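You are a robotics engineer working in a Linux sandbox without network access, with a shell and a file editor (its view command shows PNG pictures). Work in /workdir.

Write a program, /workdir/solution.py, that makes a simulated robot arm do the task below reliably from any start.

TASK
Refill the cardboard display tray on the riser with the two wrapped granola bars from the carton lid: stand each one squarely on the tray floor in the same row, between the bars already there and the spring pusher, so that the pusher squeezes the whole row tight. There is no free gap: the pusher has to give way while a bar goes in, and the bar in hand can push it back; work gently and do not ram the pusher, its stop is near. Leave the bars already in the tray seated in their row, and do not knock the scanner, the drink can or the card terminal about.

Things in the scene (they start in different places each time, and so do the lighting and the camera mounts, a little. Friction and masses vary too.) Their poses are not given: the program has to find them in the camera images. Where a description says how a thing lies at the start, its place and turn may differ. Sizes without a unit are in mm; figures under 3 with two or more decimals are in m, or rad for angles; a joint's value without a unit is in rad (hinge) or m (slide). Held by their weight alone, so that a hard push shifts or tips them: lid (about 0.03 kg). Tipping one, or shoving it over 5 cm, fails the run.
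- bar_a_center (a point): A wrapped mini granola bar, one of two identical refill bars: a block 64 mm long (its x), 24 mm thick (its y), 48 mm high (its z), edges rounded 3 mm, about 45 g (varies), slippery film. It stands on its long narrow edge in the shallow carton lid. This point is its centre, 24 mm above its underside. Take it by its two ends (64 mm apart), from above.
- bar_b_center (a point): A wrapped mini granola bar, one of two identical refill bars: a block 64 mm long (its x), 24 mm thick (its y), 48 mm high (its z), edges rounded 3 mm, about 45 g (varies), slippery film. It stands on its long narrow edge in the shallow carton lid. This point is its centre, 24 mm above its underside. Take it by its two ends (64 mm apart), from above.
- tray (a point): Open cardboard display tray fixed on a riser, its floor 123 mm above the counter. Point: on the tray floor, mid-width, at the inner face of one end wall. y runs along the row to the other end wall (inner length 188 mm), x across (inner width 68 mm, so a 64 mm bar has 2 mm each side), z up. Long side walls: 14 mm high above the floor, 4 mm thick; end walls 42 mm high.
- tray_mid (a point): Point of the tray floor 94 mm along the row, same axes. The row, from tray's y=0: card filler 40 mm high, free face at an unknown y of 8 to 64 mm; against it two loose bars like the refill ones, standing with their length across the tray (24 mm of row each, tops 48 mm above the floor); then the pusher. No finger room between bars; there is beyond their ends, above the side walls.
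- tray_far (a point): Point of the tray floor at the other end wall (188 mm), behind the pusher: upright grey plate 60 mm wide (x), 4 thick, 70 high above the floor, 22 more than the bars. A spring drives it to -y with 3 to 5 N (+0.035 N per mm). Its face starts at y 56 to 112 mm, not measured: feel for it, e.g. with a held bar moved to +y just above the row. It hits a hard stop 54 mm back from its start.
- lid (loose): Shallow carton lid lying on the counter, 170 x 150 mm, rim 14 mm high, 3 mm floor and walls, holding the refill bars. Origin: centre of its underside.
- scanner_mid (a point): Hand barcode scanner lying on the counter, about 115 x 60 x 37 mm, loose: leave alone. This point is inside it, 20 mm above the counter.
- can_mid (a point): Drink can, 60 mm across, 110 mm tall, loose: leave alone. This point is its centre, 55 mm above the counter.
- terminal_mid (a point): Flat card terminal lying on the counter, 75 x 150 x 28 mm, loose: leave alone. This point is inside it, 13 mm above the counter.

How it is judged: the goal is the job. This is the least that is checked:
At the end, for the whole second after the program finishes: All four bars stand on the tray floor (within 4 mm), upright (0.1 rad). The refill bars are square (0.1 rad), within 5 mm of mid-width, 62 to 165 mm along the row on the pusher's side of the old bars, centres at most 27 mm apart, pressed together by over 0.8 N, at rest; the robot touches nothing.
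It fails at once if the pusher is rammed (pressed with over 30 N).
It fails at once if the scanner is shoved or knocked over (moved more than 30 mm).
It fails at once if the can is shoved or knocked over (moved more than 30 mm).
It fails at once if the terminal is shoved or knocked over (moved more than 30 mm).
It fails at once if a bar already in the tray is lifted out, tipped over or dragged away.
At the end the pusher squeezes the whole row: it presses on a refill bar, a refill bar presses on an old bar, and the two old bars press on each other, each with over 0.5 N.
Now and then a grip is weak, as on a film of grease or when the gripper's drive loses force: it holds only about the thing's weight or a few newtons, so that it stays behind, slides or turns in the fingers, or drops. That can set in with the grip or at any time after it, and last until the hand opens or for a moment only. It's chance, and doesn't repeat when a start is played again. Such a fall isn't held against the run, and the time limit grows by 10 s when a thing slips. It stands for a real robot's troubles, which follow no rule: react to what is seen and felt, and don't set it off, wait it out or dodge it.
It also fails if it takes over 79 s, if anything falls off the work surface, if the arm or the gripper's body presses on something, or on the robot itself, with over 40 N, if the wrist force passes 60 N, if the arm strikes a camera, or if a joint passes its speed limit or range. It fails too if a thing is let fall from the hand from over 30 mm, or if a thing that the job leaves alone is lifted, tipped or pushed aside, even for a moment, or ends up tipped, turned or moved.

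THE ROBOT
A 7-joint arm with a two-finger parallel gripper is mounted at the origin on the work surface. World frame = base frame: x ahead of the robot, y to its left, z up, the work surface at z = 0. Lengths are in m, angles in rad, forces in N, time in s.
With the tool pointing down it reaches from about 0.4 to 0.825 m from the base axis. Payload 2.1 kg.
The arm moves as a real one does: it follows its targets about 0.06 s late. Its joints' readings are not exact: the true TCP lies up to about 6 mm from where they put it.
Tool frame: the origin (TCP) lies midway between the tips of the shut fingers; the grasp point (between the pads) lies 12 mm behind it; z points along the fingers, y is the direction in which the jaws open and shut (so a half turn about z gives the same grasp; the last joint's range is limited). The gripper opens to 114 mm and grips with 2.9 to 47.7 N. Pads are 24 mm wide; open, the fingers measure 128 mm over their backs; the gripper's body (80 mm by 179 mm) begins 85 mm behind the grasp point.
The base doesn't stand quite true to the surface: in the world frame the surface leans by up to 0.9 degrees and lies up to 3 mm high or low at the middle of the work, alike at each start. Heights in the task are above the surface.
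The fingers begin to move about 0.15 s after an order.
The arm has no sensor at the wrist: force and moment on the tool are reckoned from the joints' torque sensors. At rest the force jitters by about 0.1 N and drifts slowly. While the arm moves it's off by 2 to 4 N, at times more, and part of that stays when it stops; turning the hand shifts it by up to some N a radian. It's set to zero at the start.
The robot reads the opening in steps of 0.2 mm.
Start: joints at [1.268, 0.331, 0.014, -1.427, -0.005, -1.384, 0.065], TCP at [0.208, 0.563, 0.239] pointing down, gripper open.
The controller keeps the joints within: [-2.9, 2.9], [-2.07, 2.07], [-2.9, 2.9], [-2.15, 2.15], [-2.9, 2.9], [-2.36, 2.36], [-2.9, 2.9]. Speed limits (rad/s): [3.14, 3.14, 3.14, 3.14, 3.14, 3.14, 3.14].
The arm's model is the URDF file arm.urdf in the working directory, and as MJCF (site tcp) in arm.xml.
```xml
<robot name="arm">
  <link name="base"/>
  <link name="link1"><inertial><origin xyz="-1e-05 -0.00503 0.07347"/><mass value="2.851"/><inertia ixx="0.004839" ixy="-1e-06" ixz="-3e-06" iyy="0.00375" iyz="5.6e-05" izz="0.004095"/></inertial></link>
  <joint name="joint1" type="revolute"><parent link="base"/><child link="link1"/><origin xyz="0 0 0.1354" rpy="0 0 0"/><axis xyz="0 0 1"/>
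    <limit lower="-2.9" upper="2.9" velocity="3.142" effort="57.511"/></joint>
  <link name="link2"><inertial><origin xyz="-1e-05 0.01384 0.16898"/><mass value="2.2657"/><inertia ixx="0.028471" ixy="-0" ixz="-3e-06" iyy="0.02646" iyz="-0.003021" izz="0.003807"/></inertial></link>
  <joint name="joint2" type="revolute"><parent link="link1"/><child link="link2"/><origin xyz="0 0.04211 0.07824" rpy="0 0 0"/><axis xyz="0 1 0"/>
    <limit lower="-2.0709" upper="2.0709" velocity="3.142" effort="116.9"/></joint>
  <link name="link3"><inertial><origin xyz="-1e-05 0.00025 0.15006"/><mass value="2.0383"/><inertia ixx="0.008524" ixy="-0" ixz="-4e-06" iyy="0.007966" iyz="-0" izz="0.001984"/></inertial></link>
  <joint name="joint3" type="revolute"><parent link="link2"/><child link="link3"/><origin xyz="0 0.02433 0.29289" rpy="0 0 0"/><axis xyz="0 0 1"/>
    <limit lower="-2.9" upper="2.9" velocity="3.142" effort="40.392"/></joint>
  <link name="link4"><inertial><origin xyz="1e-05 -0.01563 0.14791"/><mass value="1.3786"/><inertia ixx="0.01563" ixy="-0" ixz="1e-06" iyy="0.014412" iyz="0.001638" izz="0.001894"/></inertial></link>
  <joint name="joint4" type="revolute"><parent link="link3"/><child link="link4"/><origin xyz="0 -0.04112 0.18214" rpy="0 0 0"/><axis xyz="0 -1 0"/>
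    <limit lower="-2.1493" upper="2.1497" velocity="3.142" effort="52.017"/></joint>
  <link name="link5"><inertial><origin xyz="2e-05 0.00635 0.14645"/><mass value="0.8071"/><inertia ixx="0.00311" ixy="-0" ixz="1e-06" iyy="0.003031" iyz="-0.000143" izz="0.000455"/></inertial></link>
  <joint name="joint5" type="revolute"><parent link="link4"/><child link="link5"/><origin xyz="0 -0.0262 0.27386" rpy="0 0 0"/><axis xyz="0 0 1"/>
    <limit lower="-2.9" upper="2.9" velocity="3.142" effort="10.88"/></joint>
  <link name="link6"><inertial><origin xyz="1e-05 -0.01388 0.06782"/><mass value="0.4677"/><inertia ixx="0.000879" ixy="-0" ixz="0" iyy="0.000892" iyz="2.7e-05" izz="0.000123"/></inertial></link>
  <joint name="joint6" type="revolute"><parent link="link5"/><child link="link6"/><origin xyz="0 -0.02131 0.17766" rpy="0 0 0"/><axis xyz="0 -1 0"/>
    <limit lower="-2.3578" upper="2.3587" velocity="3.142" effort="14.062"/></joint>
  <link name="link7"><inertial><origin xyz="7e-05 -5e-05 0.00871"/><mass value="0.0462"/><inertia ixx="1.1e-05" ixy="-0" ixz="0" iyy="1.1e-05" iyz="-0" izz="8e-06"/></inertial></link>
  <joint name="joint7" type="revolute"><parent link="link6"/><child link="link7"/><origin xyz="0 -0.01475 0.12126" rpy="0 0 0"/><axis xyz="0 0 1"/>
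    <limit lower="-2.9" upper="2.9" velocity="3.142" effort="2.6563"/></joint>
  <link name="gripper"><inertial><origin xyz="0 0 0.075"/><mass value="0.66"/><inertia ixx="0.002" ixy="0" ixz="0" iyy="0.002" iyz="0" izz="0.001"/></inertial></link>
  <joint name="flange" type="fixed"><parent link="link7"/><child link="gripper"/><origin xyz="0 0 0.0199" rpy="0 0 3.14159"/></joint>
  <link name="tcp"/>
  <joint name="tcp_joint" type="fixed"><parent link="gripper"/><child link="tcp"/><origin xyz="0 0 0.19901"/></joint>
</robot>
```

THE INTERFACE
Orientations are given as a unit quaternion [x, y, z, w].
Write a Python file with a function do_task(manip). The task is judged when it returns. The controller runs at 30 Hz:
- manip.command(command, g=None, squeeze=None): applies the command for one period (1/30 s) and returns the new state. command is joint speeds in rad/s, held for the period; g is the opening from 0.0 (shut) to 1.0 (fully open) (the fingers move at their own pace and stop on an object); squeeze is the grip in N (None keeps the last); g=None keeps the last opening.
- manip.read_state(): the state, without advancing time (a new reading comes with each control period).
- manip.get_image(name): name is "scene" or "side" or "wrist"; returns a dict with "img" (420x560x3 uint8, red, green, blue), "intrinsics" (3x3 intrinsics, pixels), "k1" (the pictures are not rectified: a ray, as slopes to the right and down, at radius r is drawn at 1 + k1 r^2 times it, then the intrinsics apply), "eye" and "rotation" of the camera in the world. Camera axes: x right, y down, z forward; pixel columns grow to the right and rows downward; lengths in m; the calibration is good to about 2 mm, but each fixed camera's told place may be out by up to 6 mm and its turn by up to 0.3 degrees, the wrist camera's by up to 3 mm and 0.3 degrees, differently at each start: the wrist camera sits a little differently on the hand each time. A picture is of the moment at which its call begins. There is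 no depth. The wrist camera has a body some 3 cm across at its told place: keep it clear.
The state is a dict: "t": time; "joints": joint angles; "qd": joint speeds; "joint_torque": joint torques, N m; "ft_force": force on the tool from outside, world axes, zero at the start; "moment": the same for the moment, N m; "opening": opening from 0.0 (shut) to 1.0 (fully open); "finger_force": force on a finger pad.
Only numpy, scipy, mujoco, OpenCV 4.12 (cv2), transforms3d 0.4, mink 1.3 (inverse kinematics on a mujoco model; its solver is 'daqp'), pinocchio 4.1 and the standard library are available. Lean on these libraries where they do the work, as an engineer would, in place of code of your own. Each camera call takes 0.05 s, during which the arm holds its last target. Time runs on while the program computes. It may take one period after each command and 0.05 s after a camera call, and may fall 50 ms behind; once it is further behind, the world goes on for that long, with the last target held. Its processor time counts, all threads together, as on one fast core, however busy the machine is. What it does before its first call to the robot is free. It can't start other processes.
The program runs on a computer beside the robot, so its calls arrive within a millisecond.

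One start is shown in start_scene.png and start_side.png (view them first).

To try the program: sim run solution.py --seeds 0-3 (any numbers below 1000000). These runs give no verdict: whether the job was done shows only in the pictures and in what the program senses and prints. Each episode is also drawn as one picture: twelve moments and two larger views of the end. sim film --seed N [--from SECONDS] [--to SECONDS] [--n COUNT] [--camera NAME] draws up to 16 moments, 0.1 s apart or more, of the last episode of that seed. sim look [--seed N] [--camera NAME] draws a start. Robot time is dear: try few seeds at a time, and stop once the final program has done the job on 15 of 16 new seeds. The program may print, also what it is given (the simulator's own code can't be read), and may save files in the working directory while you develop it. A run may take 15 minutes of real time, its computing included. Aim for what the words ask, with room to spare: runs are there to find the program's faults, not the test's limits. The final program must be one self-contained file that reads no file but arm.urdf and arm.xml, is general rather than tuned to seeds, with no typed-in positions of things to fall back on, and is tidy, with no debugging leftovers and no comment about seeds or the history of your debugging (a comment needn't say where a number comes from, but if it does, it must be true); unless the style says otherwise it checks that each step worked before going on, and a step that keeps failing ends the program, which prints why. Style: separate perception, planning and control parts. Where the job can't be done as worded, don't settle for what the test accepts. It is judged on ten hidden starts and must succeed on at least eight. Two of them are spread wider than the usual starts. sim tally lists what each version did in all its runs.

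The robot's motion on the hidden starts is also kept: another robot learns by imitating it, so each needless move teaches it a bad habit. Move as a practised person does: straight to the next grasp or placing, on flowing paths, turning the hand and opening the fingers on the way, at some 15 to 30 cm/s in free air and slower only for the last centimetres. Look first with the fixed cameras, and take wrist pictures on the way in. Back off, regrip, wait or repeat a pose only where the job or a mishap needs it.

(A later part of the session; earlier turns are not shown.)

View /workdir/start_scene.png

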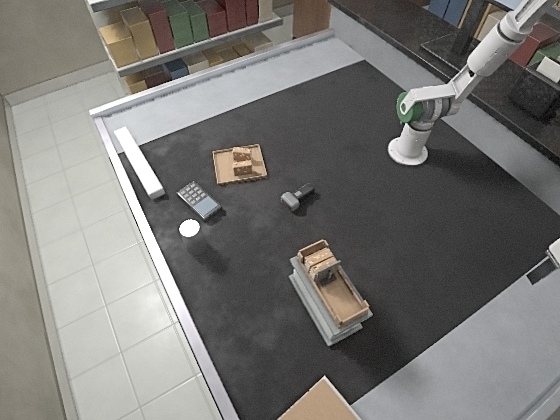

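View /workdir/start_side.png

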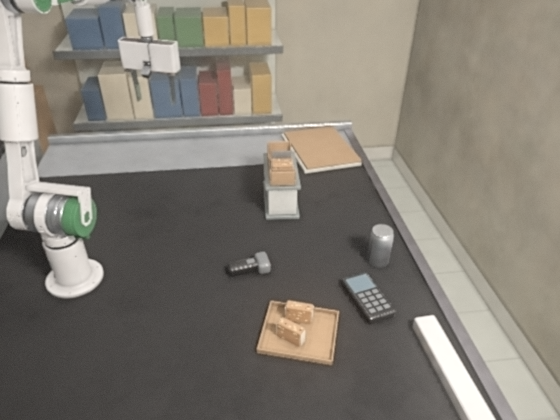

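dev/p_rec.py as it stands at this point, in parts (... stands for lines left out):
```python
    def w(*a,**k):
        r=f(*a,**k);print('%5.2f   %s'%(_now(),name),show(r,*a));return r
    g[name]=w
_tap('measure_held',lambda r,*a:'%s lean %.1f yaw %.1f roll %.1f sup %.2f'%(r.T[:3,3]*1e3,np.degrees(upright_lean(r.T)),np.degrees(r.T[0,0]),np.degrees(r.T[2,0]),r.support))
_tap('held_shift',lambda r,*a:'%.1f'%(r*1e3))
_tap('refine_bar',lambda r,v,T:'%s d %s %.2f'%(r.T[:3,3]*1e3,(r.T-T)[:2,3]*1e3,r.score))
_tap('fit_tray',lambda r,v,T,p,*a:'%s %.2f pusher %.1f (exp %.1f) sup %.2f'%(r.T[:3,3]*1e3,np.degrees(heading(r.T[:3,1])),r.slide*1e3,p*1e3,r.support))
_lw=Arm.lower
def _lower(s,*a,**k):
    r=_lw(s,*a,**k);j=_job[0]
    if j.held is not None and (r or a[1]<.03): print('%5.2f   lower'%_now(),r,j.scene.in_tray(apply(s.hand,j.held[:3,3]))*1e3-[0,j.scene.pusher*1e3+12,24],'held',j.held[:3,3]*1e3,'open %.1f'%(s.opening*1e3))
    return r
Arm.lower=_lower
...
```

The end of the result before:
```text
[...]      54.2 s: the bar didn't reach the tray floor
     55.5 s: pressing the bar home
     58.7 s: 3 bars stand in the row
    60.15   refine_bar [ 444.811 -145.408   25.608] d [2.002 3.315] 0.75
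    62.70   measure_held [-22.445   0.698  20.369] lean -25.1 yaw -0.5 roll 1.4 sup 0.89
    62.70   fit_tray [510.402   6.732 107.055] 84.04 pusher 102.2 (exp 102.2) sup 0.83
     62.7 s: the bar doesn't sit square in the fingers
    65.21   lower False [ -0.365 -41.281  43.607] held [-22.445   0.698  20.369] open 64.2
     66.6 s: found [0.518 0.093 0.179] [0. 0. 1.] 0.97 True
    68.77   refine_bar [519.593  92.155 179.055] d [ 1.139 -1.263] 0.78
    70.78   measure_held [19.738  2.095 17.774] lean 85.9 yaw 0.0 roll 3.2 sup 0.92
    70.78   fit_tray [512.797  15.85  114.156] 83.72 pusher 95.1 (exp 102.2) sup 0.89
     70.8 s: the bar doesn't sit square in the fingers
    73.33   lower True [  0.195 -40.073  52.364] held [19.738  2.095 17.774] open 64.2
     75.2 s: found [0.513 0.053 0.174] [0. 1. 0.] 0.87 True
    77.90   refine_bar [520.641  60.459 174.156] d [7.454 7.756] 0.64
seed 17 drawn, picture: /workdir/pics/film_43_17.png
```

```bash
cd /workdir; python dev/show.py 2 18 22.5;cp pics/a.png pics/b.png; python dev/t7.py 2 19.8 22.5 2; sed -i 's/V=V\[3:\]/V=[v for v in V[3:] if v.hand is not None]/' dev/show.py; python dev/show.py 17 0 33
```

View /workdir/pics/a.png

View /workdir/pics/b.png

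```text
19.86 [482.1 194.1 192.4] [ 1.7 -3.5  0.7] [-4.7 -4.6 -0.3 -4.4 -4.2  6.4 -5.2] F [-1.  -0.5 -2.3] 64.2 37.9 0.0
19.98 [483.4 197.  191.7] [ 2.7 -2.4  0.2] [-2.2 -1.7 -1.  -2.1 -5.1  7.1 -1.3] F [ 1.   0.1 -1.8] 64.2 37.9 0.0
20.04 [482.6 196.4 191.8] [ 1.6 -4.3 -0.2] [-3.8 -1.5 -1.8 -2.7 -5.5  3.   0.2] F [-0.1 -0.4 -2.5] 64.2 37.9 0.0
20.11 [483.4 196.4 192.2] [ 1.7 -6.7  0.1] [-6.6 -2.4 -2.8 -3.2 -5.9  1.4 -1.4] F [-0.7 -0.7 -1.9] 64.2 37.9 0.0
20.18 [484.6 197.8 192.5] [ 2.2 -8.6  0.5] [-7.3 -3.2 -5.6 -3.5 -6.2  1.4 -2.6] F [-0.7 -1.3 -2. ] 64.2 37.9 0.0
20.24 [485.4 200.8 192.5] [ 2.4 -8.9  0.5] [-7.  -3.3 -6.8 -3.6 -5.8  1.9 -2.9] F [ 0.1 -0.8 -1.8] 64.2 37.9 0.0
20.31 [485.8 205.4 192.3] [ 2.2 -7.5  0.4] [-6.3 -3.3 -5.  -3.7 -5.5  2.4 -3. ] F [-0.2 -1.  -0.8] 64.2 37.9 0.0
20.38 [486.1 207.4 192.2] [ 1.7 -8.1  0.3] [ -5.1  -3.1  -1.1  -4.4 -14.7  -0.1  -1.1] F [-0.4 -4.4 -1. ] 64.2 37.9 0.0
20.44 [487.2 207.1 191.8] [  2.  -11.   -0.1] [ -5.5  -3.2  -7.8  -5.4 -11.5   0.3  -3. ] F [-1.  -3.6 -1.3] 64.2 37.9 0.0
20.51 [488.4 208.4 191.9] [  2.5 -12.1   0. ] [ -6.   -3.1  -8.7  -5.3 -12.9   0.   -1.4] F [-1.4 -6.1 -1.1] 64.2 37.9 0.0
20.57 [489.4 211.9 191.9] [  2.7 -11.2  -0. ] [ -6.   -3.   -8.   -5.1 -11.7   1.3  -1.5] F [-0.9 -6.3 -1.7] 64.2 37.9 0.0
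20.64 [490.3 215.4 191.8] [  2.9 -10.2  -0. ] [ -5.9  -2.9  -7.1  -4.9 -10.8   2.3  -1.6] F [-0.2 -6.1 -1.3] 64.2 37.9 0.0
20.76 [491.  219.3 191.9] [ 2.7 -8.9  0.1] [-4.9 -2.5 -6.4 -4.  -9.6  2.2 -1.5] F [-1.  -6.3 -0.8] 64.2 37.9 0.0
20.82 [491.7 221.9 191.9] [ 2.6 -8.8  0. ] [-5.3 -2.9 -5.9 -4.6 -9.4  2.6 -1.7] F [-0.8 -6.7 -0.7] 64.2 37.9 0.0
20.89 [492.4 224.6 191.9] [ 2.6 -8.7  0.1] [-5.2 -2.9 -5.7 -4.6 -9.5  2.5 -1.7] F [-0.2 -6.3 -1.1] 64.2 37.9 0.0
20.96 [493.1 227.1 191.9] [ 2.6 -8.5  0. ] [-4.9 -2.7 -5.6 -4.3 -9.5  2.4 -1.4] F [-0.4 -5.6 -1.1] 64.2 37.9 0.0
21.02 [493.8 229.3 191.9] [ 2.8 -7.7  0. ] [-4.  -1.7 -5.4 -3.1 -9.5  2.2 -0.5] F [ 0.4 -4.3 -1.2] 64.2 37.9 0.0
21.09 [494.2 230.8 191.9] [ 3.1 -6.7 -0. ] [-2.9 -0.5 -5.1 -1.7 -9.5  2.2  0.5] F [ 0.7 -4.3 -1.9] 64.2 37.9 0.0
21.16 [494.3 231.3 191.9] [ 3.2 -6.2  0. ] [-2.3  0.1 -5.  -0.9 -9.3  2.   1. ] F [-0.  -4.8 -1.4] 64.2 37.9 0.0
21.23 [494.3 231.4 191.9] [ 3.2 -6.1  0. ] [-2.2  0.1 -5.1 -0.8 -9.3  1.9  1.3] F [-0.4 -4.9 -1.2] 64.2 37.9 0.0
21.29 [494.3 231.4 191.9] [ 3.2 -6.1  0. ] [-2.1  0.1 -5.2 -0.8 -9.2  1.9  1.6] F [-0.2 -4.7 -1.4] 64.2 37.9 0.0
21.36 [494.3 231.4 191.9] [ 3.2 -6.1  0. ] [-2.1  0.1 -5.2 -0.8 -9.2  2.   1.8] F [-0.2 -4.7 -1.3] 64.2 37.9 0.0
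21.43 [494.3 231.5 191.9] [ 3.2 -6.1  0. ] [-2.   0.1 -5.3 -0.8 -9.2  2.   2.1] F [-0.1 -4.6 -1.5] 64.2 37.9 0.0
21.49 [494.3 231.5 191.9] [ 3.2 -6.1  0. ] [-2.   0.1 -5.3 -0.8 -9.1  2.   2.3] F [-0.1 -4.8 -1.4] 64.2 37.9 0.0
21.56 [494.3 231.5 191.9] [ 3.2 -6.1  0. ] [-1.9  0.1 -5.4 -0.8 -9.1  2.   2.2] F [-0.2 -4.7 -1.4] 64.2 37.9 0.0
21.62 [494.3 231.5 191.9] [ 3.2 -6.1  0. ] [-1.9  0.1 -5.4 -0.8 -9.1  2.   2.2] F [-0.  -4.7 -1.4] 64.2 37.9 0.0
21.74 [494.3 231.5 191.9] [ 3.2 -6.1  0. ] [-1.6  0.2 -5.7 -0.7 -9.   2.   2.1] F [-0.1 -4.7 -1.4] 64.2 37.9 0.0
21.81 [494.3 231.5 191.9] [ 3.2 -6.1  0. ] [-1.8  0.2 -5.5 -0.7 -9.1  2.   2.2] F [-0.1 -4.6 -1.4] 64.2 37.9 0.0
21.88 [494.3 231.5 191.9] [ 3.2 -6.   0. ] [-1.8  0.2 -5.5 -0.7 -9.1  2.   2.1] F [ 0.1 -4.9 -1.4] 64.2 37.9 0.0
21.94 [494.2 231.5 191.9] [ 3.1 -6.   0.1] [-1.7  0.1 -5.5 -0.7 -8.9  1.9  2.1] F [-0.  -5.2 -1.2] 64.2 37.9 0.0
22.01 [494.2 231.5 191.9] [ 3.1 -6.   0.1] [-1.7  0.1 -5.5 -0.7 -8.9  1.9  2. ] F [ 0.1 -5.2 -1.2] 64.2 37.9 0.0
22.07 [494.2 231.5 191.9] [ 3.1 -6.   0.1] [-1.7  0.1 -5.5 -0.7 -8.9  1.9  2. ] F [ 0.2 -5.3 -1.4] 64.2 37.9 0.0
22.14 [494.2 231.5 191.9] [ 3.1 -6.   0.1] [-1.7  0.1 -5.6 -0.7 -8.9  1.9  2. ] F [ 0.  -5.1 -1.3] 64.2 37.9 0.0
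22.21 [494.2 231.5 191.9] [ 3.1 -6.   0.1] [-1.6  0.1 -5.6 -0.7 -8.9  1.9  2. ] F [ 0.2 -5.2 -1.2] 64.2 37.9 0.0
22.27 [494.2 231.5 191.9] [ 3.1 -6.   0.1] [-1.6  0.1 -5.6 -0.7 -8.9  1.9  2. ] F [ 0.1 -5.2 -1. ] 64.2 37.9 0.0
22.34 [494.2 231.5 191.9] [ 3.1 -6.   0.1] [-1.6  0.2 -5.6 -0.7 -8.9  1.9  2. ] F [ 0.2 -5.3 -1.2] 64.2 37.9 0.0
22.41 [494.2 231.5 191.9] [ 3.1 -6.   0.1] [-1.6  0.2 -5.7 -0.7 -8.9  1.9  2. ] F [ 0.1 -5.4 -1.2] 64.2 37.9 0.0
```

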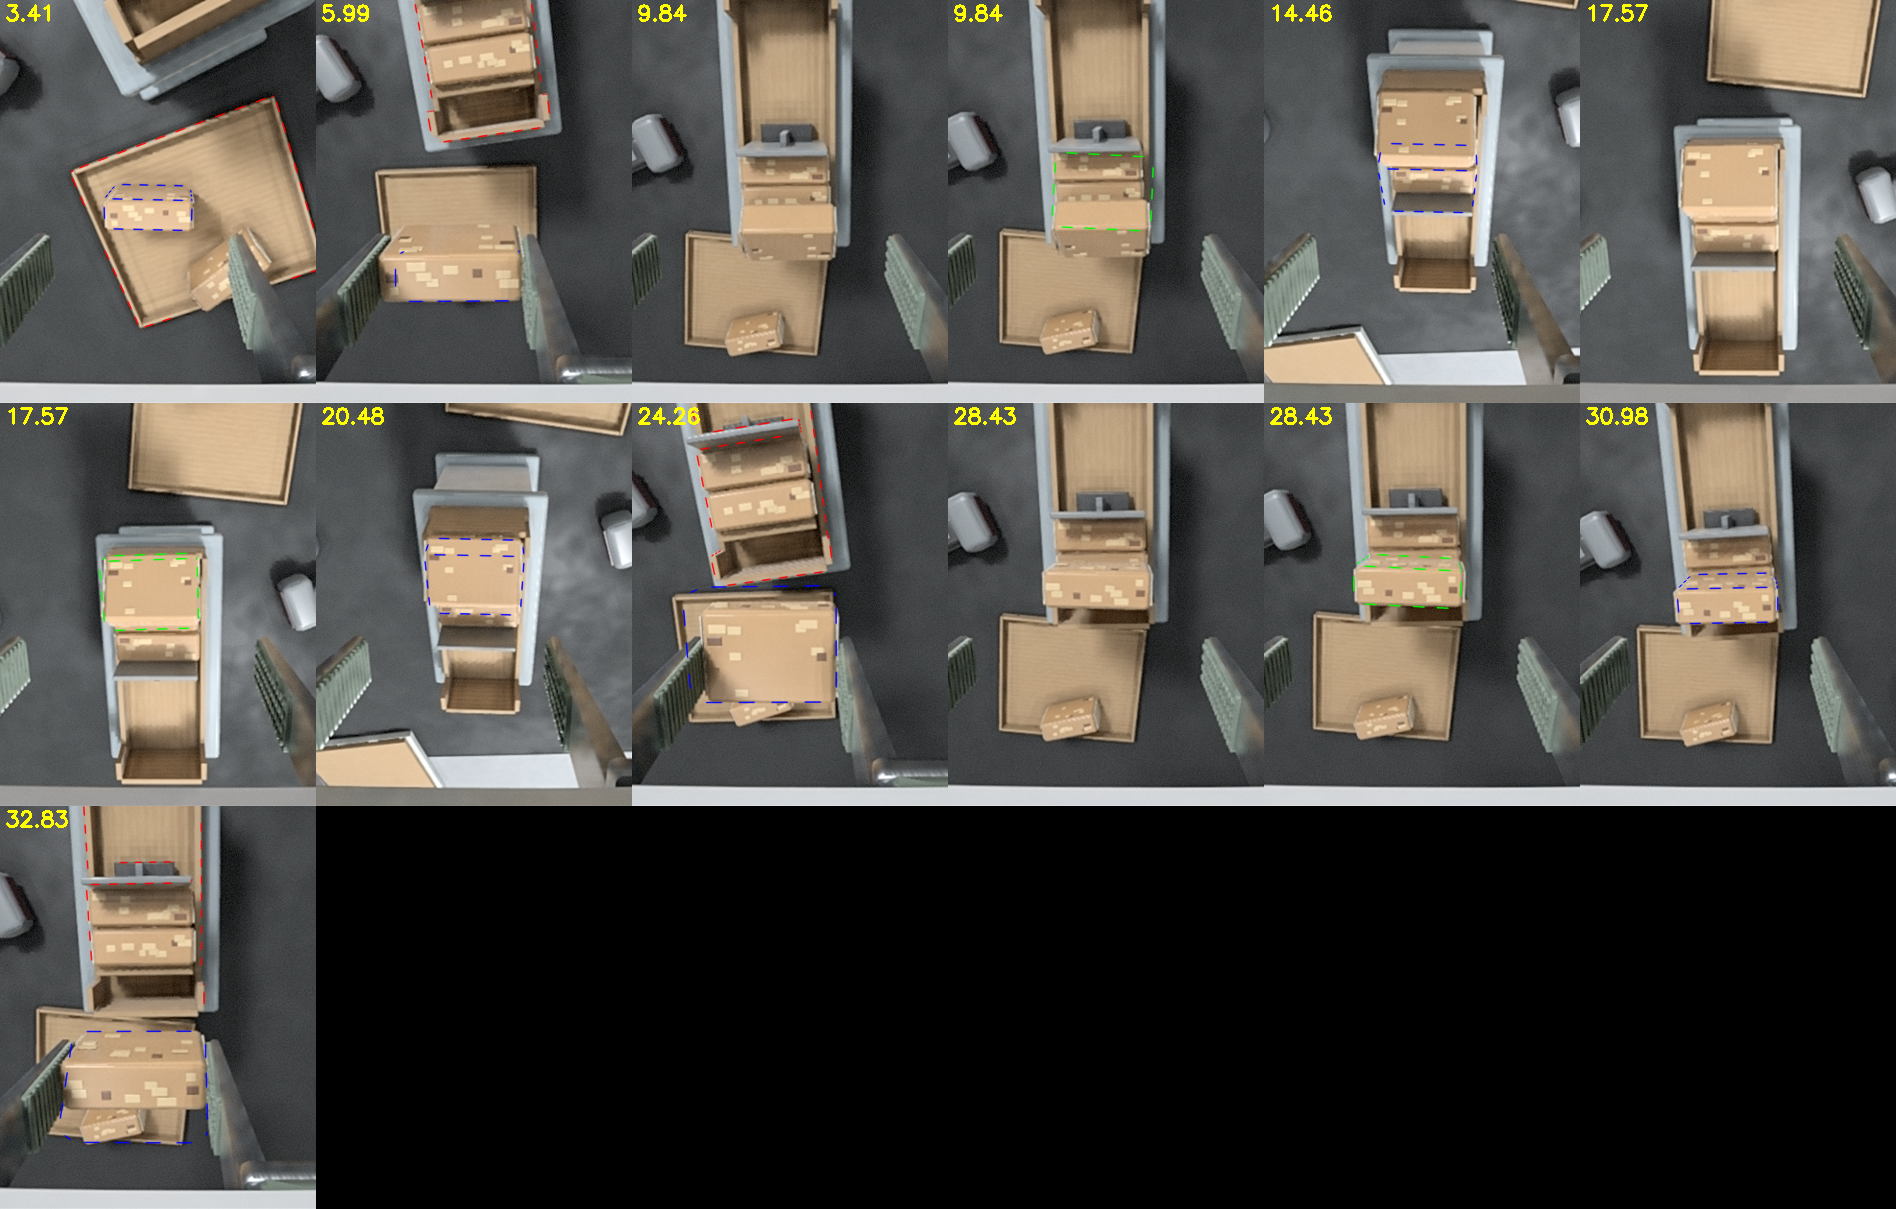

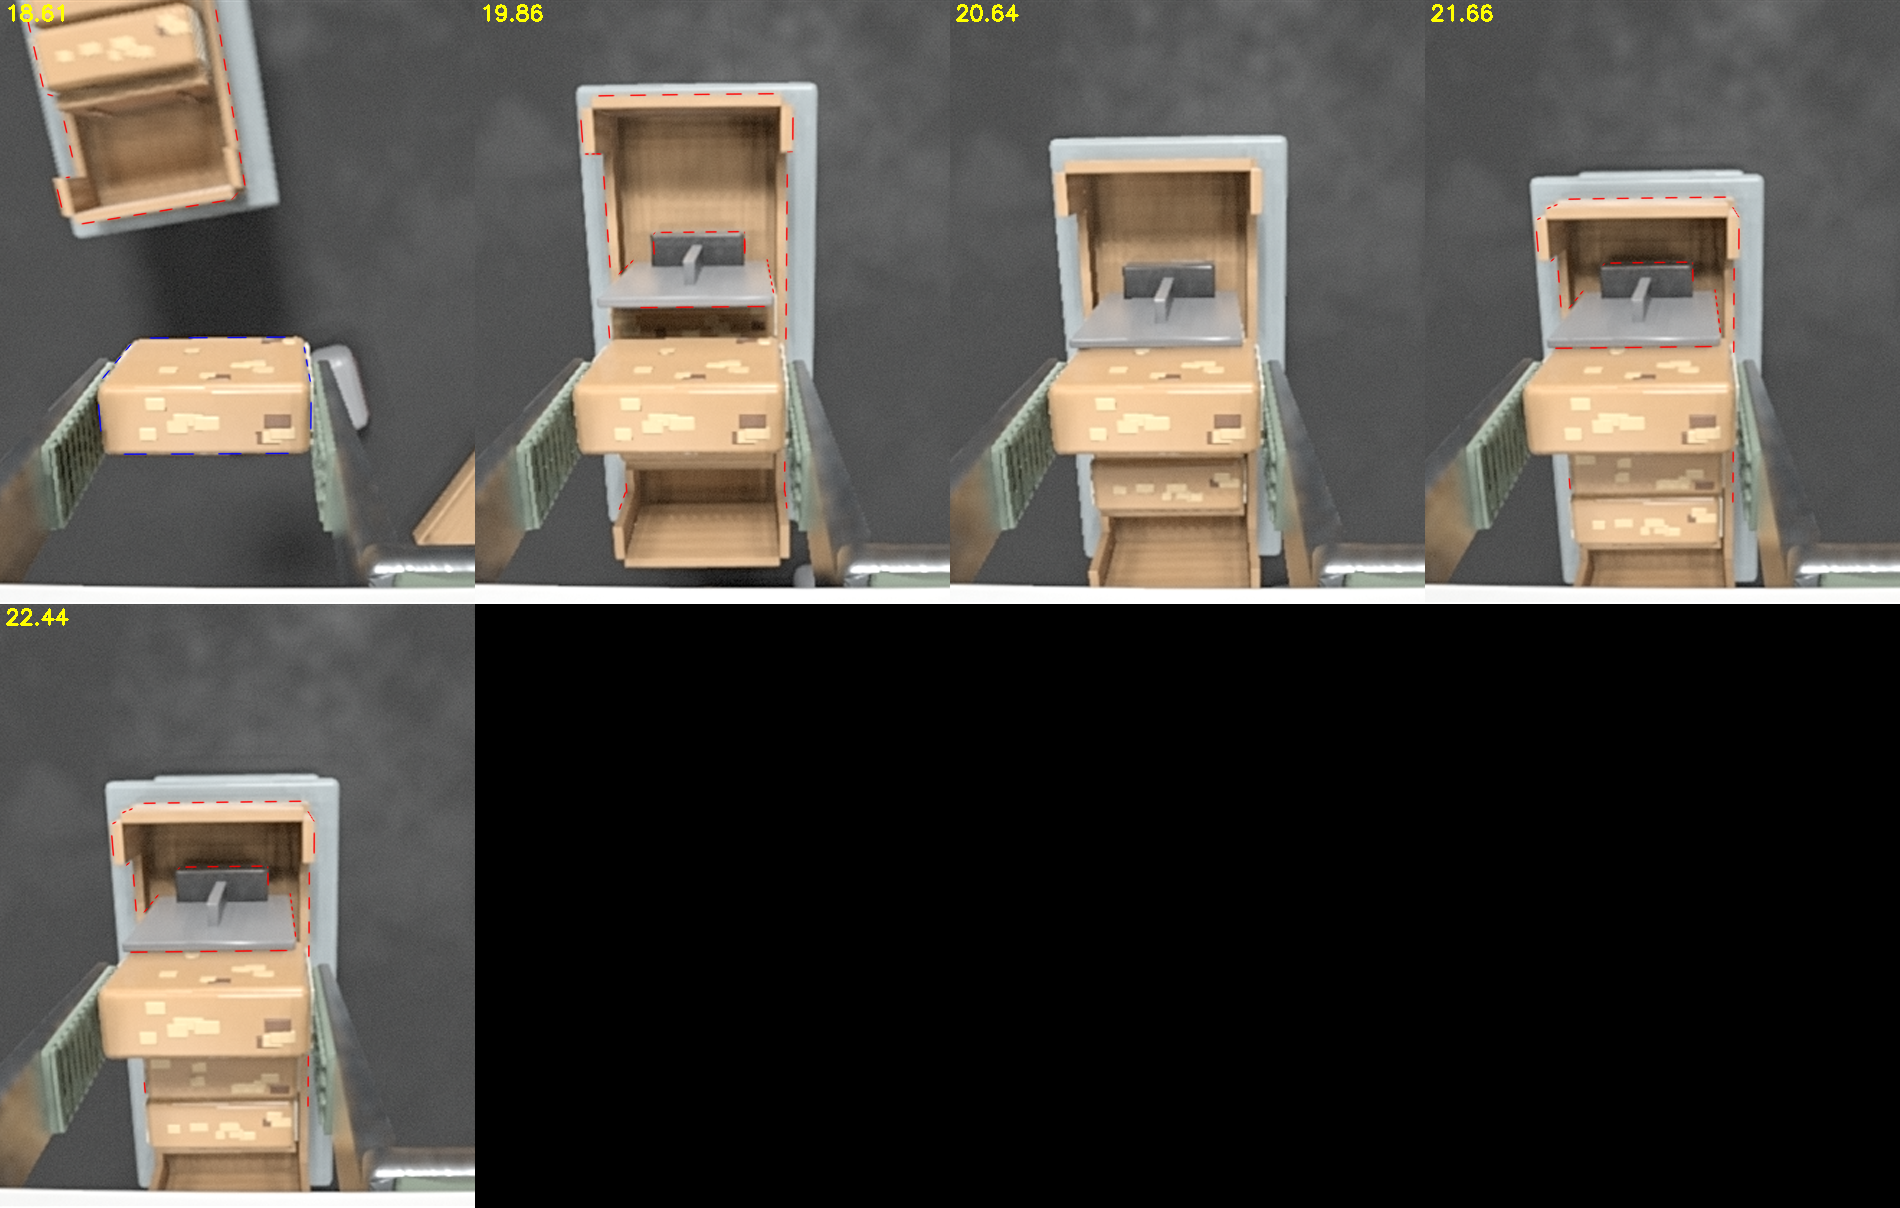

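```bash
cd /workdir; cat > dev/ed.py <<'E'
class F:
    def __init__(s): s.s=open('/workdir/solution.py').read()
    def r(s,a,b):
        assert s.s.count(a)==1,(s.s.count(a),a); s.s=s.s.replace(a,b)
    def span(s,a,b,new):
        i=s.s.index(a);j=s.s.index(b,i);s.s=s.s[:i]+new+s.s[j:]
    def w(s): open('/workdir/solution.py','w').write(s.s)
E
python - <<'E'
import sys;sys.path.insert(0,'dev');from ed import F
f=F()
f.r('''    @cached_property
    def tanness''','''    @cached_property
    def flecks(self):
        """Detail of about the size of the bars' flecks, without the shading."""
        return self.channels - cv2.GaussianBlur(self.channels, (0, 0), 4)

    @cached_property
    def tanness''')
f.r("([0.01, 0.01, 0.004, 0, 0, 0.05, 0.004], (26, 16, 9))] if rough else []\n    stages.append(([0.004, 0.004, 0.003, 0, 0, 0.02, 0.004], (9, 5, 3, 3)))",
    "([0.01, 0.01, 0, 0, 0, 0.05, 0.003], (26, 16, 9))] if rough else []\n    stages.append(([0.004, 0.004, 0 if rough else 0.003, 0, 0, 0.02, 0.003], (12, 7, 4, 3, 3)))")
f.span("def sharpen_yaw","def refine_bar",'''def face_patch(axis, sign, margin, step):
    """Rows of points, each along the bar's length, on one of its four long faces."""
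    across = np.arange(margin - BAR[3 - axis] / 2, BAR[3 - axis] / 2 - margin, step)
    basis = np.eye(3)
    return (np.linspace(-0.027, 0.027, 28)[:, None] * basis[0] + across[:, None, None] * basis[3 - axis]
            + sign * BAR[axis] / 2 * basis[axis])


def sharpen_yaw(view, T):
    """Turn a resting bar to where the streaks along its upper face add up most sharply."""
    up = 1 + np.argmax(abs(T[2, 1:3]))
    patch = face_patch(up, np.sign(T[2, up]), -2 * MM, 0.4 * MM)
    options = [pose(T[:3, 3], turn("z", yaw) @ T[:3, :3]) for yaw in np.radians(np.arange(-8, 8.1, 0.5))]
    profiles = np.array([sample(view.channels, view.project(apply(option, patch))).mean(1) for option in options])
    sharpness = (np.diff(profiles, axis=1) ** 2).sum((1, 2))
    return options[np.convolve(sharpness, [1, 2, 1], "same").argmax()]


''')
f.span("def fit_held","def resting_height",'''class HeldBar:
    """The bar in the hand: its pose there, and its flecks in the picture taken as it was gripped."""

    def __init__(self, view, expected):
        T = sharpen_yaw(view, expected)
        across = 2 * MM * (1 - abs(T[2, :3])) * (0.2, 1, 1)
        T = fit_outline(view, T, bar_outline(view, T, view.gripper), any_edge, [*across, 0, 0, 0, 0.5 * MM], (7, 5, 3)).T
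        self.pose = standard_grip(inv(view.hand) @ T)
        T = view.hand @ self.pose
        faces = [(face_patch(axis, sign, 3.5 * MM, 1.2 * MM).reshape(-1, 3), sign * np.eye(3)[axis])
                 for axis, sign in product((1, 2), (-1, 1))]
        points = np.vstack([patch for patch, _ in faces])
        normals = np.vstack([np.broadcast_to(normal, patch.shape) for patch, normal in faces])
        facing = (normals * unit(apply(inv(T), view.eye) - points)).sum(1) > 0.25
        looks = sample(view.flecks, view.project(apply(T, points))[None])[0]
        telling = np.argsort(-norm(looks, axis=1) * facing)[:240]
        self.points, self.normals, self.looks = points[telling], normals[telling], looks[telling]

    def likeness(self, view, R, centres):
        """Correlation of the flecks with the picture, for a rotation and some centres in the hand's frame."""
        T = view.hand @ pose(centres.mean(0), R)
        facing = (self.normals * unit(apply(inv(T), view.eye) - self.points)).sum(1) > 0.2
        if facing.sum() < 30:
            return np.zeros(len(centres))
        found = sample(view.flecks, view.project(apply(view.hand, centres[:, None] + self.points[facing] @ R.T)))
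        found, looks = found.reshape(len(centres), -1), self.looks[facing].ravel()
        return unit(found) @ unit(looks) * facing.mean() ** 0.1

    def has_moved(self, view):
        """Whether the flecks have left their place in the wrist picture."""
        shifts = np.arange(-8, 8.1, 0.25) * MM
        likeness = self.likeness(view, self.pose[:3, :3], self.pose[:3, 3] + np.outer(shifts, (1, 0, 0)))
        return likeness.max() < 0.35 or abs(shifts[likeness.argmax()]) > 1.1 * MM

    def follow(self, view):
        """Find the bar again after it has slid or turned between the pads."""
        edges = EdgeMap(view, view.hand[:3, 3], 0.07)

        def best(start, angles, half, depths, step):
            trials = []
            for angle, z in product(np.radians(angles), depths):
                R = turn("y", angle) @ start[:3, :3]
                centres = level_grid(start[:2, 3], (half, 0), step, z)[0]
                scores = (self.likeness(view, R, centres)
                          + 0.6 * edges.bar_scores(view.hand[:3, :3] @ R, apply(view.hand, centres)))
                trials.append(Sighting(pose(centres[scores.argmax()], R), scores.max()))
            return max(trials, key=lambda trial: trial.score).T

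        rough = best(self.pose, np.arange(-84, 85, 7), 0.024, np.arange(-0.02, 0.024, 0.004), MM)
        self.pose = best(rough, np.arange(-8, 9, 2), 0.004, rough[2, 3] + np.arange(-4, 5) * MM, 0.5 * MM)


def top_up(views, T):
    """The same pose of a bar lying on its side, with z towards its flecked edge: its underside has no flecks."""
    def flecked(view, axis, sign):
        pixels = view.project(apply(T, face_patch(axis, sign, 5 * MM, MM)))
        return norm(sample(view.flecks, pixels).std((0, 1)) * (0.5, 1, 1))

    def sight(view, sign):
        return sign * unit(apply(inv(T), view.eye))[2] * view.K[0, 0] / norm(view.eye - T[:3, 3])

    view, sign = max(product(views, (-1, 1)), key=lambda pair: sight(*pair))
    seen_is_top = flecked(view, 2, sign) > 0.5 * flecked(view, 1, np.sign(T[2, 1]))
    return T if seen_is_top == (sign > 0) else T @ pose(rotation=np.diag((1, -1, -1)))


''')
# geometry of grips moves up, next to the solids
f.span("def standard_grip","def fit_to_insert","")
f.r("@dataclass\nclass Scene:",'''def standard_grip(held):
    """The same pose of a bar in the hand, with its x axis named to run along the jaws' y."""
    return held if held[1, 0] > 0 else held @ pose(rotation=np.diag((-1, -1, 1)))


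@dataclass
class Scene:''')
f.r("def fit_to_insert",'''def upright_lean(held):
    """The lean of the hand at which the held bar is upright."""
    return np.arctan2(-held[0, 2], -held[2, 2])


def fit_to_insert''')
f.r("GRIP_DEPTH = 4 * MM  ","GRIP_DEPTH = 3 * MM  ")
f.span("def plan_grasp","def row_target",'''def setting_lean(held):
    """The lean at which to set the held bar down: upright if the hand can lean that far, else on its side."""
    for quarters in (0, 1, -1, 2):
        lean = wrap(upright_lean(held) + quarters * np.pi / 2)
        if LEAN_RANGE[0] - 0.15 < lean < LEAN_RANGE[1] + 0.15:
            return np.clip(lean, *LEAN_RANGE)


def plan_grasp(bar, scene, yaw):
    """The grasp by the bar's ends that keeps clear of things, needs the fewest regrips and turns the hand least."""
    ground = block(scene.lid @ pose((0, 0, -0.5)), (4, 4, 1), GREY)
    row_ends = Solid(scene.tray, [(-50, 50, scene.pusher / MM - 24 * scene.row, scene.pusher / MM, 0, 49, TAN, 0)])
    obstacles = [ground, row_ends, lid_rim(scene.lid), riser_solid(scene.tray), scene.filled_tray(), *scene.waiting_solids()]
    points = hand_points()

    def cost(grasp):
        clearance = min(solid.clearance(apply(hand_pose(grasp.target), points)).min() for solid in obstacles)
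        regrips = (not fit_to_insert(grasp.held)) + (abs(upright_lean(grasp.held) - setting_lean(grasp.held)) > 0.05)
        turning = abs(grasp.target[3] - yaw) + abs(grasp.target[3] - heading(scene.tray[:3, 1]))
        shallow = (grasp.held[2, 3] + GRIP_DEPTH) / MM
        return 2 * max(2 - clearance / MM, 0) + 4 * regrips + 0.2 * turning + 2 * abs(grasp.target[4]) + 0.15 * shallow

    leans = (0,) if abs(bar[2, 2]) > 0.99 else np.radians([-20, 0, 20, 28])
    return min(grasp_options(bar, leans, (GRIP_DEPTH, 0, -4 * MM, -8 * MM)), key=cost)


''')
f.r("WRIST_RANGE = 2.65\n","WRIST_RANGE = 2.7\nLEAN_RANGE = (-1.15, 0.7)\n")
f.r("np.clip(self.trim + gain * (due - self.state[\"joints\"]), -0.015, 0.015)","np.clip(self.trim + gain * error, -0.015, 0.015)")
f.r("        gain = 0.1 /","        error = np.clip(due - self.state[\"joints\"], -0.004, 0.004)\n        gain = 0.1 /")
f.r("        self.held = None        # pose of the bar in the hand\n","        self.held = None        # the bar in the hand\n")
f.r('''                picture = self.carry()
                self.open_gap(picture)
''','''                self.carry()
                self.open_gap()
''')
f.r('''        self.held = grasp.held
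''','''        view = arm.look()
        centred = np.dot(view.hand[:3, 3] - seen.T[:3, 3], view.hand[:3, 1]) * view.hand[:3, 1]
        self.held = HeldBar(view, pose(centred) @ seen.T)
''')
f.span("    def see_tray","    def lower_into_gap",'''    def see_tray(self, view, pusher, rough=False):
        bar = block(view.hand @ self.held.pose, BAR - 1.5 * MM, TAN)
        return fit_tray(view, self.scene.tray, pusher, self.scene.row, [bar], rough)

    def update_tray(self, view, rough):
        """Correct the tray and the resting pusher; if the picture won't do, take another at rest."""
        for attempt in range(3):
            fit = self.see_tray(view, self.scene.pusher, rough or attempt == 1)
            if fit.support > 0.45:
                self.scene.tray, self.scene.pusher = fit.T, fit.slide
                return
            self.arm.run()
            view = self.arm.look()
        raise Failure("the wrist camera can't make out the tray")

    def checked_look(self):
        """A wrist picture, after making sure from it that the bar still sits as it was gripped."""
        view = self.arm.look()
        if self.held.has_moved(view):
            raise Mishap("the bar has moved in the fingers")
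        if self.arm.grip < 0.4 * GRIP_FORCE:
            raise Mishap("the grip has gone weak")
        return view

    def bar_in_tray(self):
        return self.scene.in_tray(apply(self.arm.hand, self.held.pose[:3, 3]))

    def carry(self):
        """Lift the bar and bring it to the head of the row."""
        arm, scene = self.arm, self.scene
        from_counter = arm.goal[2] < TRAY_FLOOR
        lifted = raised(arm.goal, 0.1 if from_counter else 0.035)
        arm.move(lifted, 0.24 if from_counter else 0.12)
        head = -0.035 if from_counter else min(scene.pusher - 0.04, scene.in_tray(lifted[:3])[1])
        arm.travel(route(lifted, row_target(scene, self.held.pose, head, 0.085), scene, 20 * MM))
        arm.run(left=0.3)
        if scene.row == 2 and from_counter:
            view = arm.look()
            self.update_tray(view, rough=True)
            self.check_grip(view)
        else:
            self.check_grip(arm.look())
        if not fit_to_insert(self.held.pose):
            raise Mishap("the bar doesn't sit square in the fingers")

    def open_gap(self):
        """Come in just above the row and press the pusher back with the bar."""
        arm, scene = self.arm, self.scene

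        def face_at(y, clearance=ROW_CLEARANCE):
            return row_target(scene, self.held.pose, y - BAR[1] / 2, BAR[2] + clearance)

        def face():
            return self.bar_in_tray()[1] + BAR[1] / 2

        def jammed():
            return (free_force - arm.force) @ scene.tray[:3, 1] > 15

        arm.move(face_at(scene.pusher - 16 * MM, 13 * MM), 0.15)
        arm.run(left=0.2)
        view = arm.look()
        self.check_grip(view)
        self.update_tray(view, rough=False)
        arm.move(face_at(scene.pusher - 4 * MM), 0.06, 0.25)
        arm.run(left=0.25)

        wide, free_force = scene.pusher + BAR[1] + GAP, arm.force
        arm.move(face_at(wide), 0.04, 0.25)
        arm.run(until=lambda: face() > scene.pusher - 3 * MM)
        arm.trimming = False    # the arm gives as it meets the spring, and the trim would wind up
        arm.run(until=lambda: face() > scene.pusher + 7 * MM or jammed())
        self.check_grip(arm.look())
        if arm.run(left=0.3, until=jammed):
            raise Mishap("the pusher doesn't give way")
        arm.trimming = True
        for _ in range(3):
            if arm.run(left=0.04, until=jammed):
                raise Mishap("the pusher doesn't give way")
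            arm.wait(0.5, until=lambda: abs(face() - wide) < 1.2 * MM)
            view = arm.look()
            self.check_grip(view)
            fit = self.see_tray(view, face())
            pusher = scene.in_tray(apply(fit.T, (0, fit.slide, PUSHER_HEIGHT)))[1]
            if fit.support < 0.35 or abs(pusher - face()) > 5 * MM:
                raise Mishap("the pusher isn't following the bar")
            self.held.face_offset += pusher - face()
            arm.steer(face_at(wide), 0.2)
            if abs(pusher - wide) < 2.2 * MM:
                return
        raise Mishap("the gap won't come right")

''')
f.span("    def checked_look","    def bar_in_tray",'''    def check_grip(self, view):
        if self.held.has_moved(view):
            raise Mishap("the bar has moved in the fingers")
        if self.arm.grip < 0.4 * GRIP_FORCE:
            raise Mishap("the grip has gone weak")

''')
f.span("        def face_at(y","        def jammed",'''        def face_at(y, clearance=ROW_CLEARANCE):
            return row_target(scene, self.held.pose, y - offset - BAR[1] / 2, BAR[2] + clearance)

        def face():
            return self.bar_in_tray()[1] + offset + BAR[1] / 2

''')
f.r('''with the bar."""
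        arm, scene = self.arm, self.scene
''','''with the bar."""
        arm, scene = self.arm, self.scene
        offset = 0.0    # of the bar's face from where it is thought to be, as the pusher shows it
''')
f.r("self.held.face_offset += pusher","offset += pusher")
f.span("        y = scene.pusher + GAP + BAR[1] / 2","        arm.trimming = False\n        arm.steer(shifted",'''        above_floor = raised(arm.goal, 4 * MM - BAR[2] - ROW_CLEARANCE)
        touched = arm.lower(above_floor, 0.06, 9, left=0.25) or arm.lower(raised(above_floor, -9 * MM), 0.018, 5)
        if not touched or abs(self.bar_in_tray()[2] - BAR[2] / 2) > 3.5 * MM:
            raise Mishap("the bar didn't reach the tray floor")
''')
f.r("apply(self.arm.hand, self.held[:3, 3])\n","apply(self.arm.hand, self.held.pose[:3, 3])\n")
f.span("        local = scene.in_tray(self.last_seen)\n","    def bar_in_gap",'''        y = scene.pusher - BAR[1] - 4 * MM
        back = min(y - self.bar_in_tray()[1], 0.0)
        if back:
            arm.move(shifted(arm.goal, back * scene.tray[:3, 1]), 0.05, 0.25)
            arm.run(left=0.25)
        arm.trimming = True
        arm.move(np.r_[arm.goal[:2], max(arm.goal[2], scene.tray[2, 3] + 0.105), arm.goal[3:]], 0.1, 0.3)
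        arm.run()
        view = arm.look()
        if self.holding() and self.held.has_moved(view):
            self.held.follow(view)
        if self.holding():
            held, lean = self.held.pose, setting_lean(self.held.pose)
            arm.move(row_target(scene, held, y, BAR[2] + 0.03, lean), 0.15)
            arm.run(left=0.15)
            if not arm.lower(row_target(scene, held, y, BAR[2] + 8 * MM, lean), 0.08, 9, left=0.1):
                arm.lower(row_target(scene, held, y, BAR[2] - 5 * MM, lean), 0.02, 4)
        self.last_seen = apply(arm.hand, self.held.pose[:3, 3])

''')
f.r("                return found.T\n","                return found.T if abs(found.T[2, 2]) > 0.5 else top_up([wrist, *views], found.T)\n")
f.r("        self.last_seen = seen.T[:3, 3]\n","        self.last_seen = seen.T[:3, 3]\n")
f.r("                self.scene.lid = lid.T\n","""                if self.scene.row == 2:     # the same counter bears the riser
                    self.scene.tray[2, 3] = lid.T[2, 3] + TRAY_FLOOR
                self.scene.lid = lid.T
""")
f.w()
s=open('dev/p_rec.py').read()
a=s.index("_tap('measure_held'");b=s.index("_tap('refine_bar'")
s=s[:a]+'''def _hs(T): return '%s lean %.1f yaw %.1f roll %.1f'%(T[:3,3]*1e3,np.degrees(upright_lean(T)),np.degrees(T[0,0]),np.degrees(T[2,0]))
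_hi,_hm,_hf=HeldBar.__init__,HeldBar.has_moved,HeldBar.follow
def _hinit(s,v,e): _hi(s,v,e);print('%5.2f   held'%_now(),_hs(s.pose),'exp',(inv(v.hand)@e)[:3,3]*1e3,'open %.1f'%(v.opening*1e3))
def _hmov(s,v):
    sh=np.arange(-8,8.1,.25)*MM;l=s.likeness(v,s.pose[:3,:3],s.pose[:3,3]+np.outer(sh,(1,0,0)));print('%5.2f     like %.2f at %.2f'%(_now(),l.max(),sh[l.argmax()]*1e3));return _hm(s,v)
def _hfol(s,v): _hf(s,v);print('%5.2f   follow'%_now(),_hs(s.pose));v.dbg.append((v.hand@s.pose,bar_outline(v,v.hand@s.pose),0,(0,255,0)))
HeldBar.__init__,HeldBar.has_moved,HeldBar.follow=_hinit,_hmov,_hfol
'''+s[b:]
s=s.replace("j.held[:3,3]","j.held.pose[:3,3]")
open('dev/p_rec.py','w').write(s)
E
dev/go.sh 2 17 12
```

```text
seed 2: ran (23.37 s, 0.15 s of it while the program computed)
  peaks (forces smoothed over 0.04 s; joint_speed as a share of its limit): {'wrist_N': 13.01, 'joint_speed': 0.4}
  printed:
     3.83   refine_bar [ 571.246 -201.018   24.439] d [1.801 1.684] 0.73
     5.12   held [ 0.085  0.219 -3.236] lean 0.0 yaw 2.0 roll -0.0 exp [ 0.24   0.    -3.237] open 64.2
     6.90   fit_tray [454.323 105.602 120.439] 72.72 pusher 98.0 (exp 98.0) sup 0.93
     6.90     like 0.92 at 0.00
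     7.82     like 0.91 at 0.00
     7.82   fit_tray [453.294 104.825 119.061] 72.79 pusher 97.8 (exp 98.0) sup 0.86
     8.67     like 0.81 at 0.00
     9.15     like 0.82 at 0.00
     9.15   fit_tray [452.29  104.908 117.463] 72.62 pusher 125.4 (exp 125.4) sup 0.91
    10.57   lower True [ 0.031  3.25  -0.395] held [ 0.085  0.219 -3.236] open 64.2
    11.43   fit_tray [453.036 104.712 117.897] 72.87 pusher 121.3 (exp 121.8) sup 0.81
     11.4 s: 3 bars stand in the row
    13.72   refine_bar [ 607.032 -264.195   23.692] d [0.602 1.27 ] 0.70
    15.00   held [ 0.013  0.41  -3.255] lean 0.0 yaw 0.9 roll 0.0 exp [-0.008  0.    -3.255] open 64.2
    17.02     like 0.73 at 0.25
    18.17     like 0.80 at 0.25
    18.17   fit_tray [453.381 104.93  116.684] 72.92 pusher 121.1 (exp 121.8) sup 0.90
    19.05     like 0.75 at 0.25
    19.57     like 0.79 at 0.25
    19.57   fit_tray [452.442 104.135 116.283] 72.84 pusher 149.4 (exp 147.3) sup 0.84
    20.88   lower True [-0.8    2.311  1.166] held [ 0.013  0.41  -3.255] open 64.2
    21.72   fit_tray [452.703 103.408 116.021] 72.95 pusher 146.1 (exp 145.1) sup 0.81
     21.7 s: 4 bars stand in the row
seed 2 drawn, picture: /workdir/pics/film_44_2.png
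seed 17: ran (20.81 s, 0.16 s of it while the program computed)
  peaks (forces smoothed over 0.04 s; joint_speed as a share of its limit): {'wrist_N': 10.98, 'joint_speed': 0.29}
  printed:
     3.38   refine_bar [420.245 -72.306  25.941] d [ 1.621 -1.109] 0.66
     4.66   held [ 0.682  0.418 -3.758] lean 0.1 yaw 1.0 roll -0.1 exp [ 0.338  0.    -3.757] open 64.4
     5.94   fit_tray [512.162   7.034 121.941] 83.66 pusher 77.0 (exp 77.0) sup 0.88
     5.94     like 0.96 at 0.25
     6.76     like 0.95 at 0.25
     6.76   fit_tray [511.091   8.114 119.629] 83.73 pusher 77.5 (exp 77.0) sup 0.79
     7.74     like 0.90 at 0.00
     8.16     like 0.90 at 0.00
     8.16   fit_tray [510.31    7.215 118.536] 83.74 pusher 103.8 (exp 105.0) sup 0.83
     9.51   lower True [-0.097  4.659  0.372] held [ 0.682  0.418 -3.758] open 64.2
    10.38   fit_tray [510.76    7.283 117.248] 83.86 pusher 101.7 (exp 101.5) sup 0.92
     10.4 s: 3 bars stand in the row
    11.89   refine_bar [ 444.814 -145.554   25.534] d [2.015 3.172] 0.77
    13.18   held [ 0.135  0.415 -3.039] lean 0.0 yaw -0.0 roll -0.0 exp [ 0.166 -0.    -3.039] open 64.2
    14.46     like 0.98 at 0.00
    15.47     like 0.97 at 0.00
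    15.47   fit_tray [510.769   7.201 119.534] 83.78 pusher 102.4 (exp 101.5) sup 0.76
    16.46     like 0.83 at -0.25
    16.94     like 0.85 at -0.25
    16.94   fit_tray [510.546   7.207 118.079] 83.86 pusher 127.2 (exp 128.3) sup 0.87
    18.29   lower True [-0.469  4.478 -0.118] held [ 0.135  0.415 -3.039] open 64.2
    19.16   fit_tray [510.516   7.254 117.311] 83.83 pusher 125.7 (exp 126.4) sup 0.85
     19.2 s: 4 bars stand in the row
seed 17 drawn, picture: /workdir/pics/film_45_17.png
seed 12: ran (64.28 s, 9.76 s of it while the program computed)
  peaks (forces smoothed over 0.04 s; joint_speed as a share of its limit): {'wrist_N': 17.67, 'joint_speed': 0.62}
  printed:
     3.34   refine_bar [ 406.715 -124.632   27.422] d [-1.776 -3.627] 0.66
     4.62   held [ 1.336  0.146 -3.335] lean 0.0 yaw 0.5 roll -0.0 exp [ 0.307  0.    -3.334] open 64.2
     6.34   fit_tray [552.083 167.469 123.422] 76.28 pusher 68.0 (exp 68.0) sup 0.69
     6.34     like 0.90 at 0.00
     7.12     like 0.85 at 0.00
     7.12   fit_tray [552.174 168.332 116.933] 76.41 pusher 68.5 (exp 68.0) sup 0.79
     8.14     like 0.81 at 0.00
     8.56     like 0.82 at 0.00
     8.56   fit_tray [551.108 167.381 116.6  ] 76.23 pusher 95.9 (exp 95.8) sup 0.70
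     9.78   lower True [0.106 3.188 2.815] held [ 1.336  0.146 -3.335] open 64.2
    10.61   fit_tray [551.541 167.546 116.392] 76.33 pusher 93.6 (exp 92.5) sup 0.74
     10.6 s: 3 bars stand in the row
    12.79   refine_bar [ 434.86  -201.007   26.318] d [-1.513  1.738] 0.89
    14.07   held [-1.24  -0.036 -3.171] lean 0.0 yaw -3.9 roll 0.0 exp [ 0.254  0.    -3.171] open 64.2
    15.99     like 0.64 at -0.25
     16.0 s: the grip has gone weak
    16.74     like 0.82 at 0.00
    18.79   lower True [ -0.255 -39.545  46.127] held [-1.24  -0.036 -3.171] open 64.2
     19.9 s: found [0.571 0.248 0.191] [0.    0.342 0.94 ] 0.83 True
    21.93   refine_bar [570.993 248.72  190.93 ] d [-0.387  1.069] 0.90
    23.18   held [ 0.715  0.053 -3.068] lean 0.1 yaw 2.7 roll -1.0 exp [-0.328 -0.    -3.072] open 63.5
    23.86     like 0.44 at 0.50
    24.31     like 0.46 at 0.50
    24.31   fit_tray [551.457 167.144 117.037] 76.29 pusher 93.7 (exp 92.5) sup 0.69
    25.26     like 0.51 at -0.25
    26.18     like 0.42 at -5.25
     26.2 s: the bar has moved in the fingers
    27.76     like 0.35 at -0.75
    27.76   follow [-20.285   0.053  -4.   ] lean -47.9 yaw 2.6 roll 1.3
    30.26   lower True [ -2.298 -36.465  45.761] held [-20.285   0.053  -4.   ] open 63.5
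     31.9 s: found [0.565 0.215 0.177] [0. 1. 0.] 0.96 True
    33.78   refine_bar [565.649 215.41  177.037] d [0.531 0.764] 0.92
    35.07   held [ 0.303 -0.002 -2.896] lean 90.0 yaw -1.0 roll 0.0 exp [-0.178  0.    -2.896] open 64.2
    35.65     like 0.93 at 0.00
     35.6 s: the bar doesn't sit square in the fingers
    36.23     like 0.94 at 0.00
    37.82   lower True [  0.2   -40.016  35.788] held [ 0.303 -0.002 -2.896] open 64.2
     38.9 s: found [0.567 0.232 0.177] [0. 1. 0.] 0.96 True
    40.77   refine_bar [567.387 230.856 177.037] d [ 0.269 -0.79 ] 1.04
    42.05   held [-0.189  0.096 -3.164] lean -90.0 yaw -0.0 roll -0.0 exp [-0.128  0.    -3.164] open 64.0
    42.67     like 0.77 at 1.25
     42.7 s: the bar has moved in the fingers
    43.25     like 0.65 at 4.00
    43.25   follow [-1.689  0.096 -2.   ] lean -97.0 yaw -0.0 roll -0.0
    44.39   lower True [ -0.842 -38.717  52.455] held [-1.689  0.096 -2.   ] open 64.0
     45.4 s: found [0.569 0.234 0.177] [0. 1. 0.] 0.93 True
    47.34   refine_bar [568.976 234.174 177.037] d [0.337 0.389] 1.07
    48.62   held [-1.382 -0.032 -2.812] lean -90.0 yaw 0.5 roll 0.0 exp [-0.034  0.    -2.812] open 64.2
    49.24     like 0.61 at 3.00
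     49.2 s: the bar has moved in the fingers
    49.86     like 0.69 at 6.25
    49.86   follow [  8.118  -0.032 -16.   ] lean -93.0 yaw 0.5 roll 0.0
    51.09   lower True [  0.644 -40.88   49.888] held [  8.118  -0.032 -16.   ] open 64.2
     52.2 s: found [0.562 0.191 0.191] [0.    0.342 0.94 ] 0.95 True
    54.30   refine_bar [564.305 197.123 190.757] d [2.666 6.338] 0.91
    55.55   held [ 1.138 -0.258 -3.182] lean -0.0 yaw 0.2 roll -0.2 exp [ 0.159  0.    -3.188] open 62.9
    56.23     like 0.65 at -0.25
    56.78     like 0.58 at 0.00
    56.78   fit_tray [551.446 167.025 117.839] 76.29 pusher 93.8 (exp 93.7) sup 0.67
    57.70     like 0.42 at -3.50
     57.7 s: the bar has moved in the fingers
    59.12     like 0.60 at 0.75
    60.10   lower True [  0.757 -42.779  56.516] held [ 1.138 -0.258 -3.182] open 62.9
     61.2 s: found [0.564 0.199 0.19 ] [0. 0. 1.] 0.88 True
    Stopped: the bar isn't in the row after 6 tries
seed 12 drawn, picture: /workdir/pics/film_46_12.png
```

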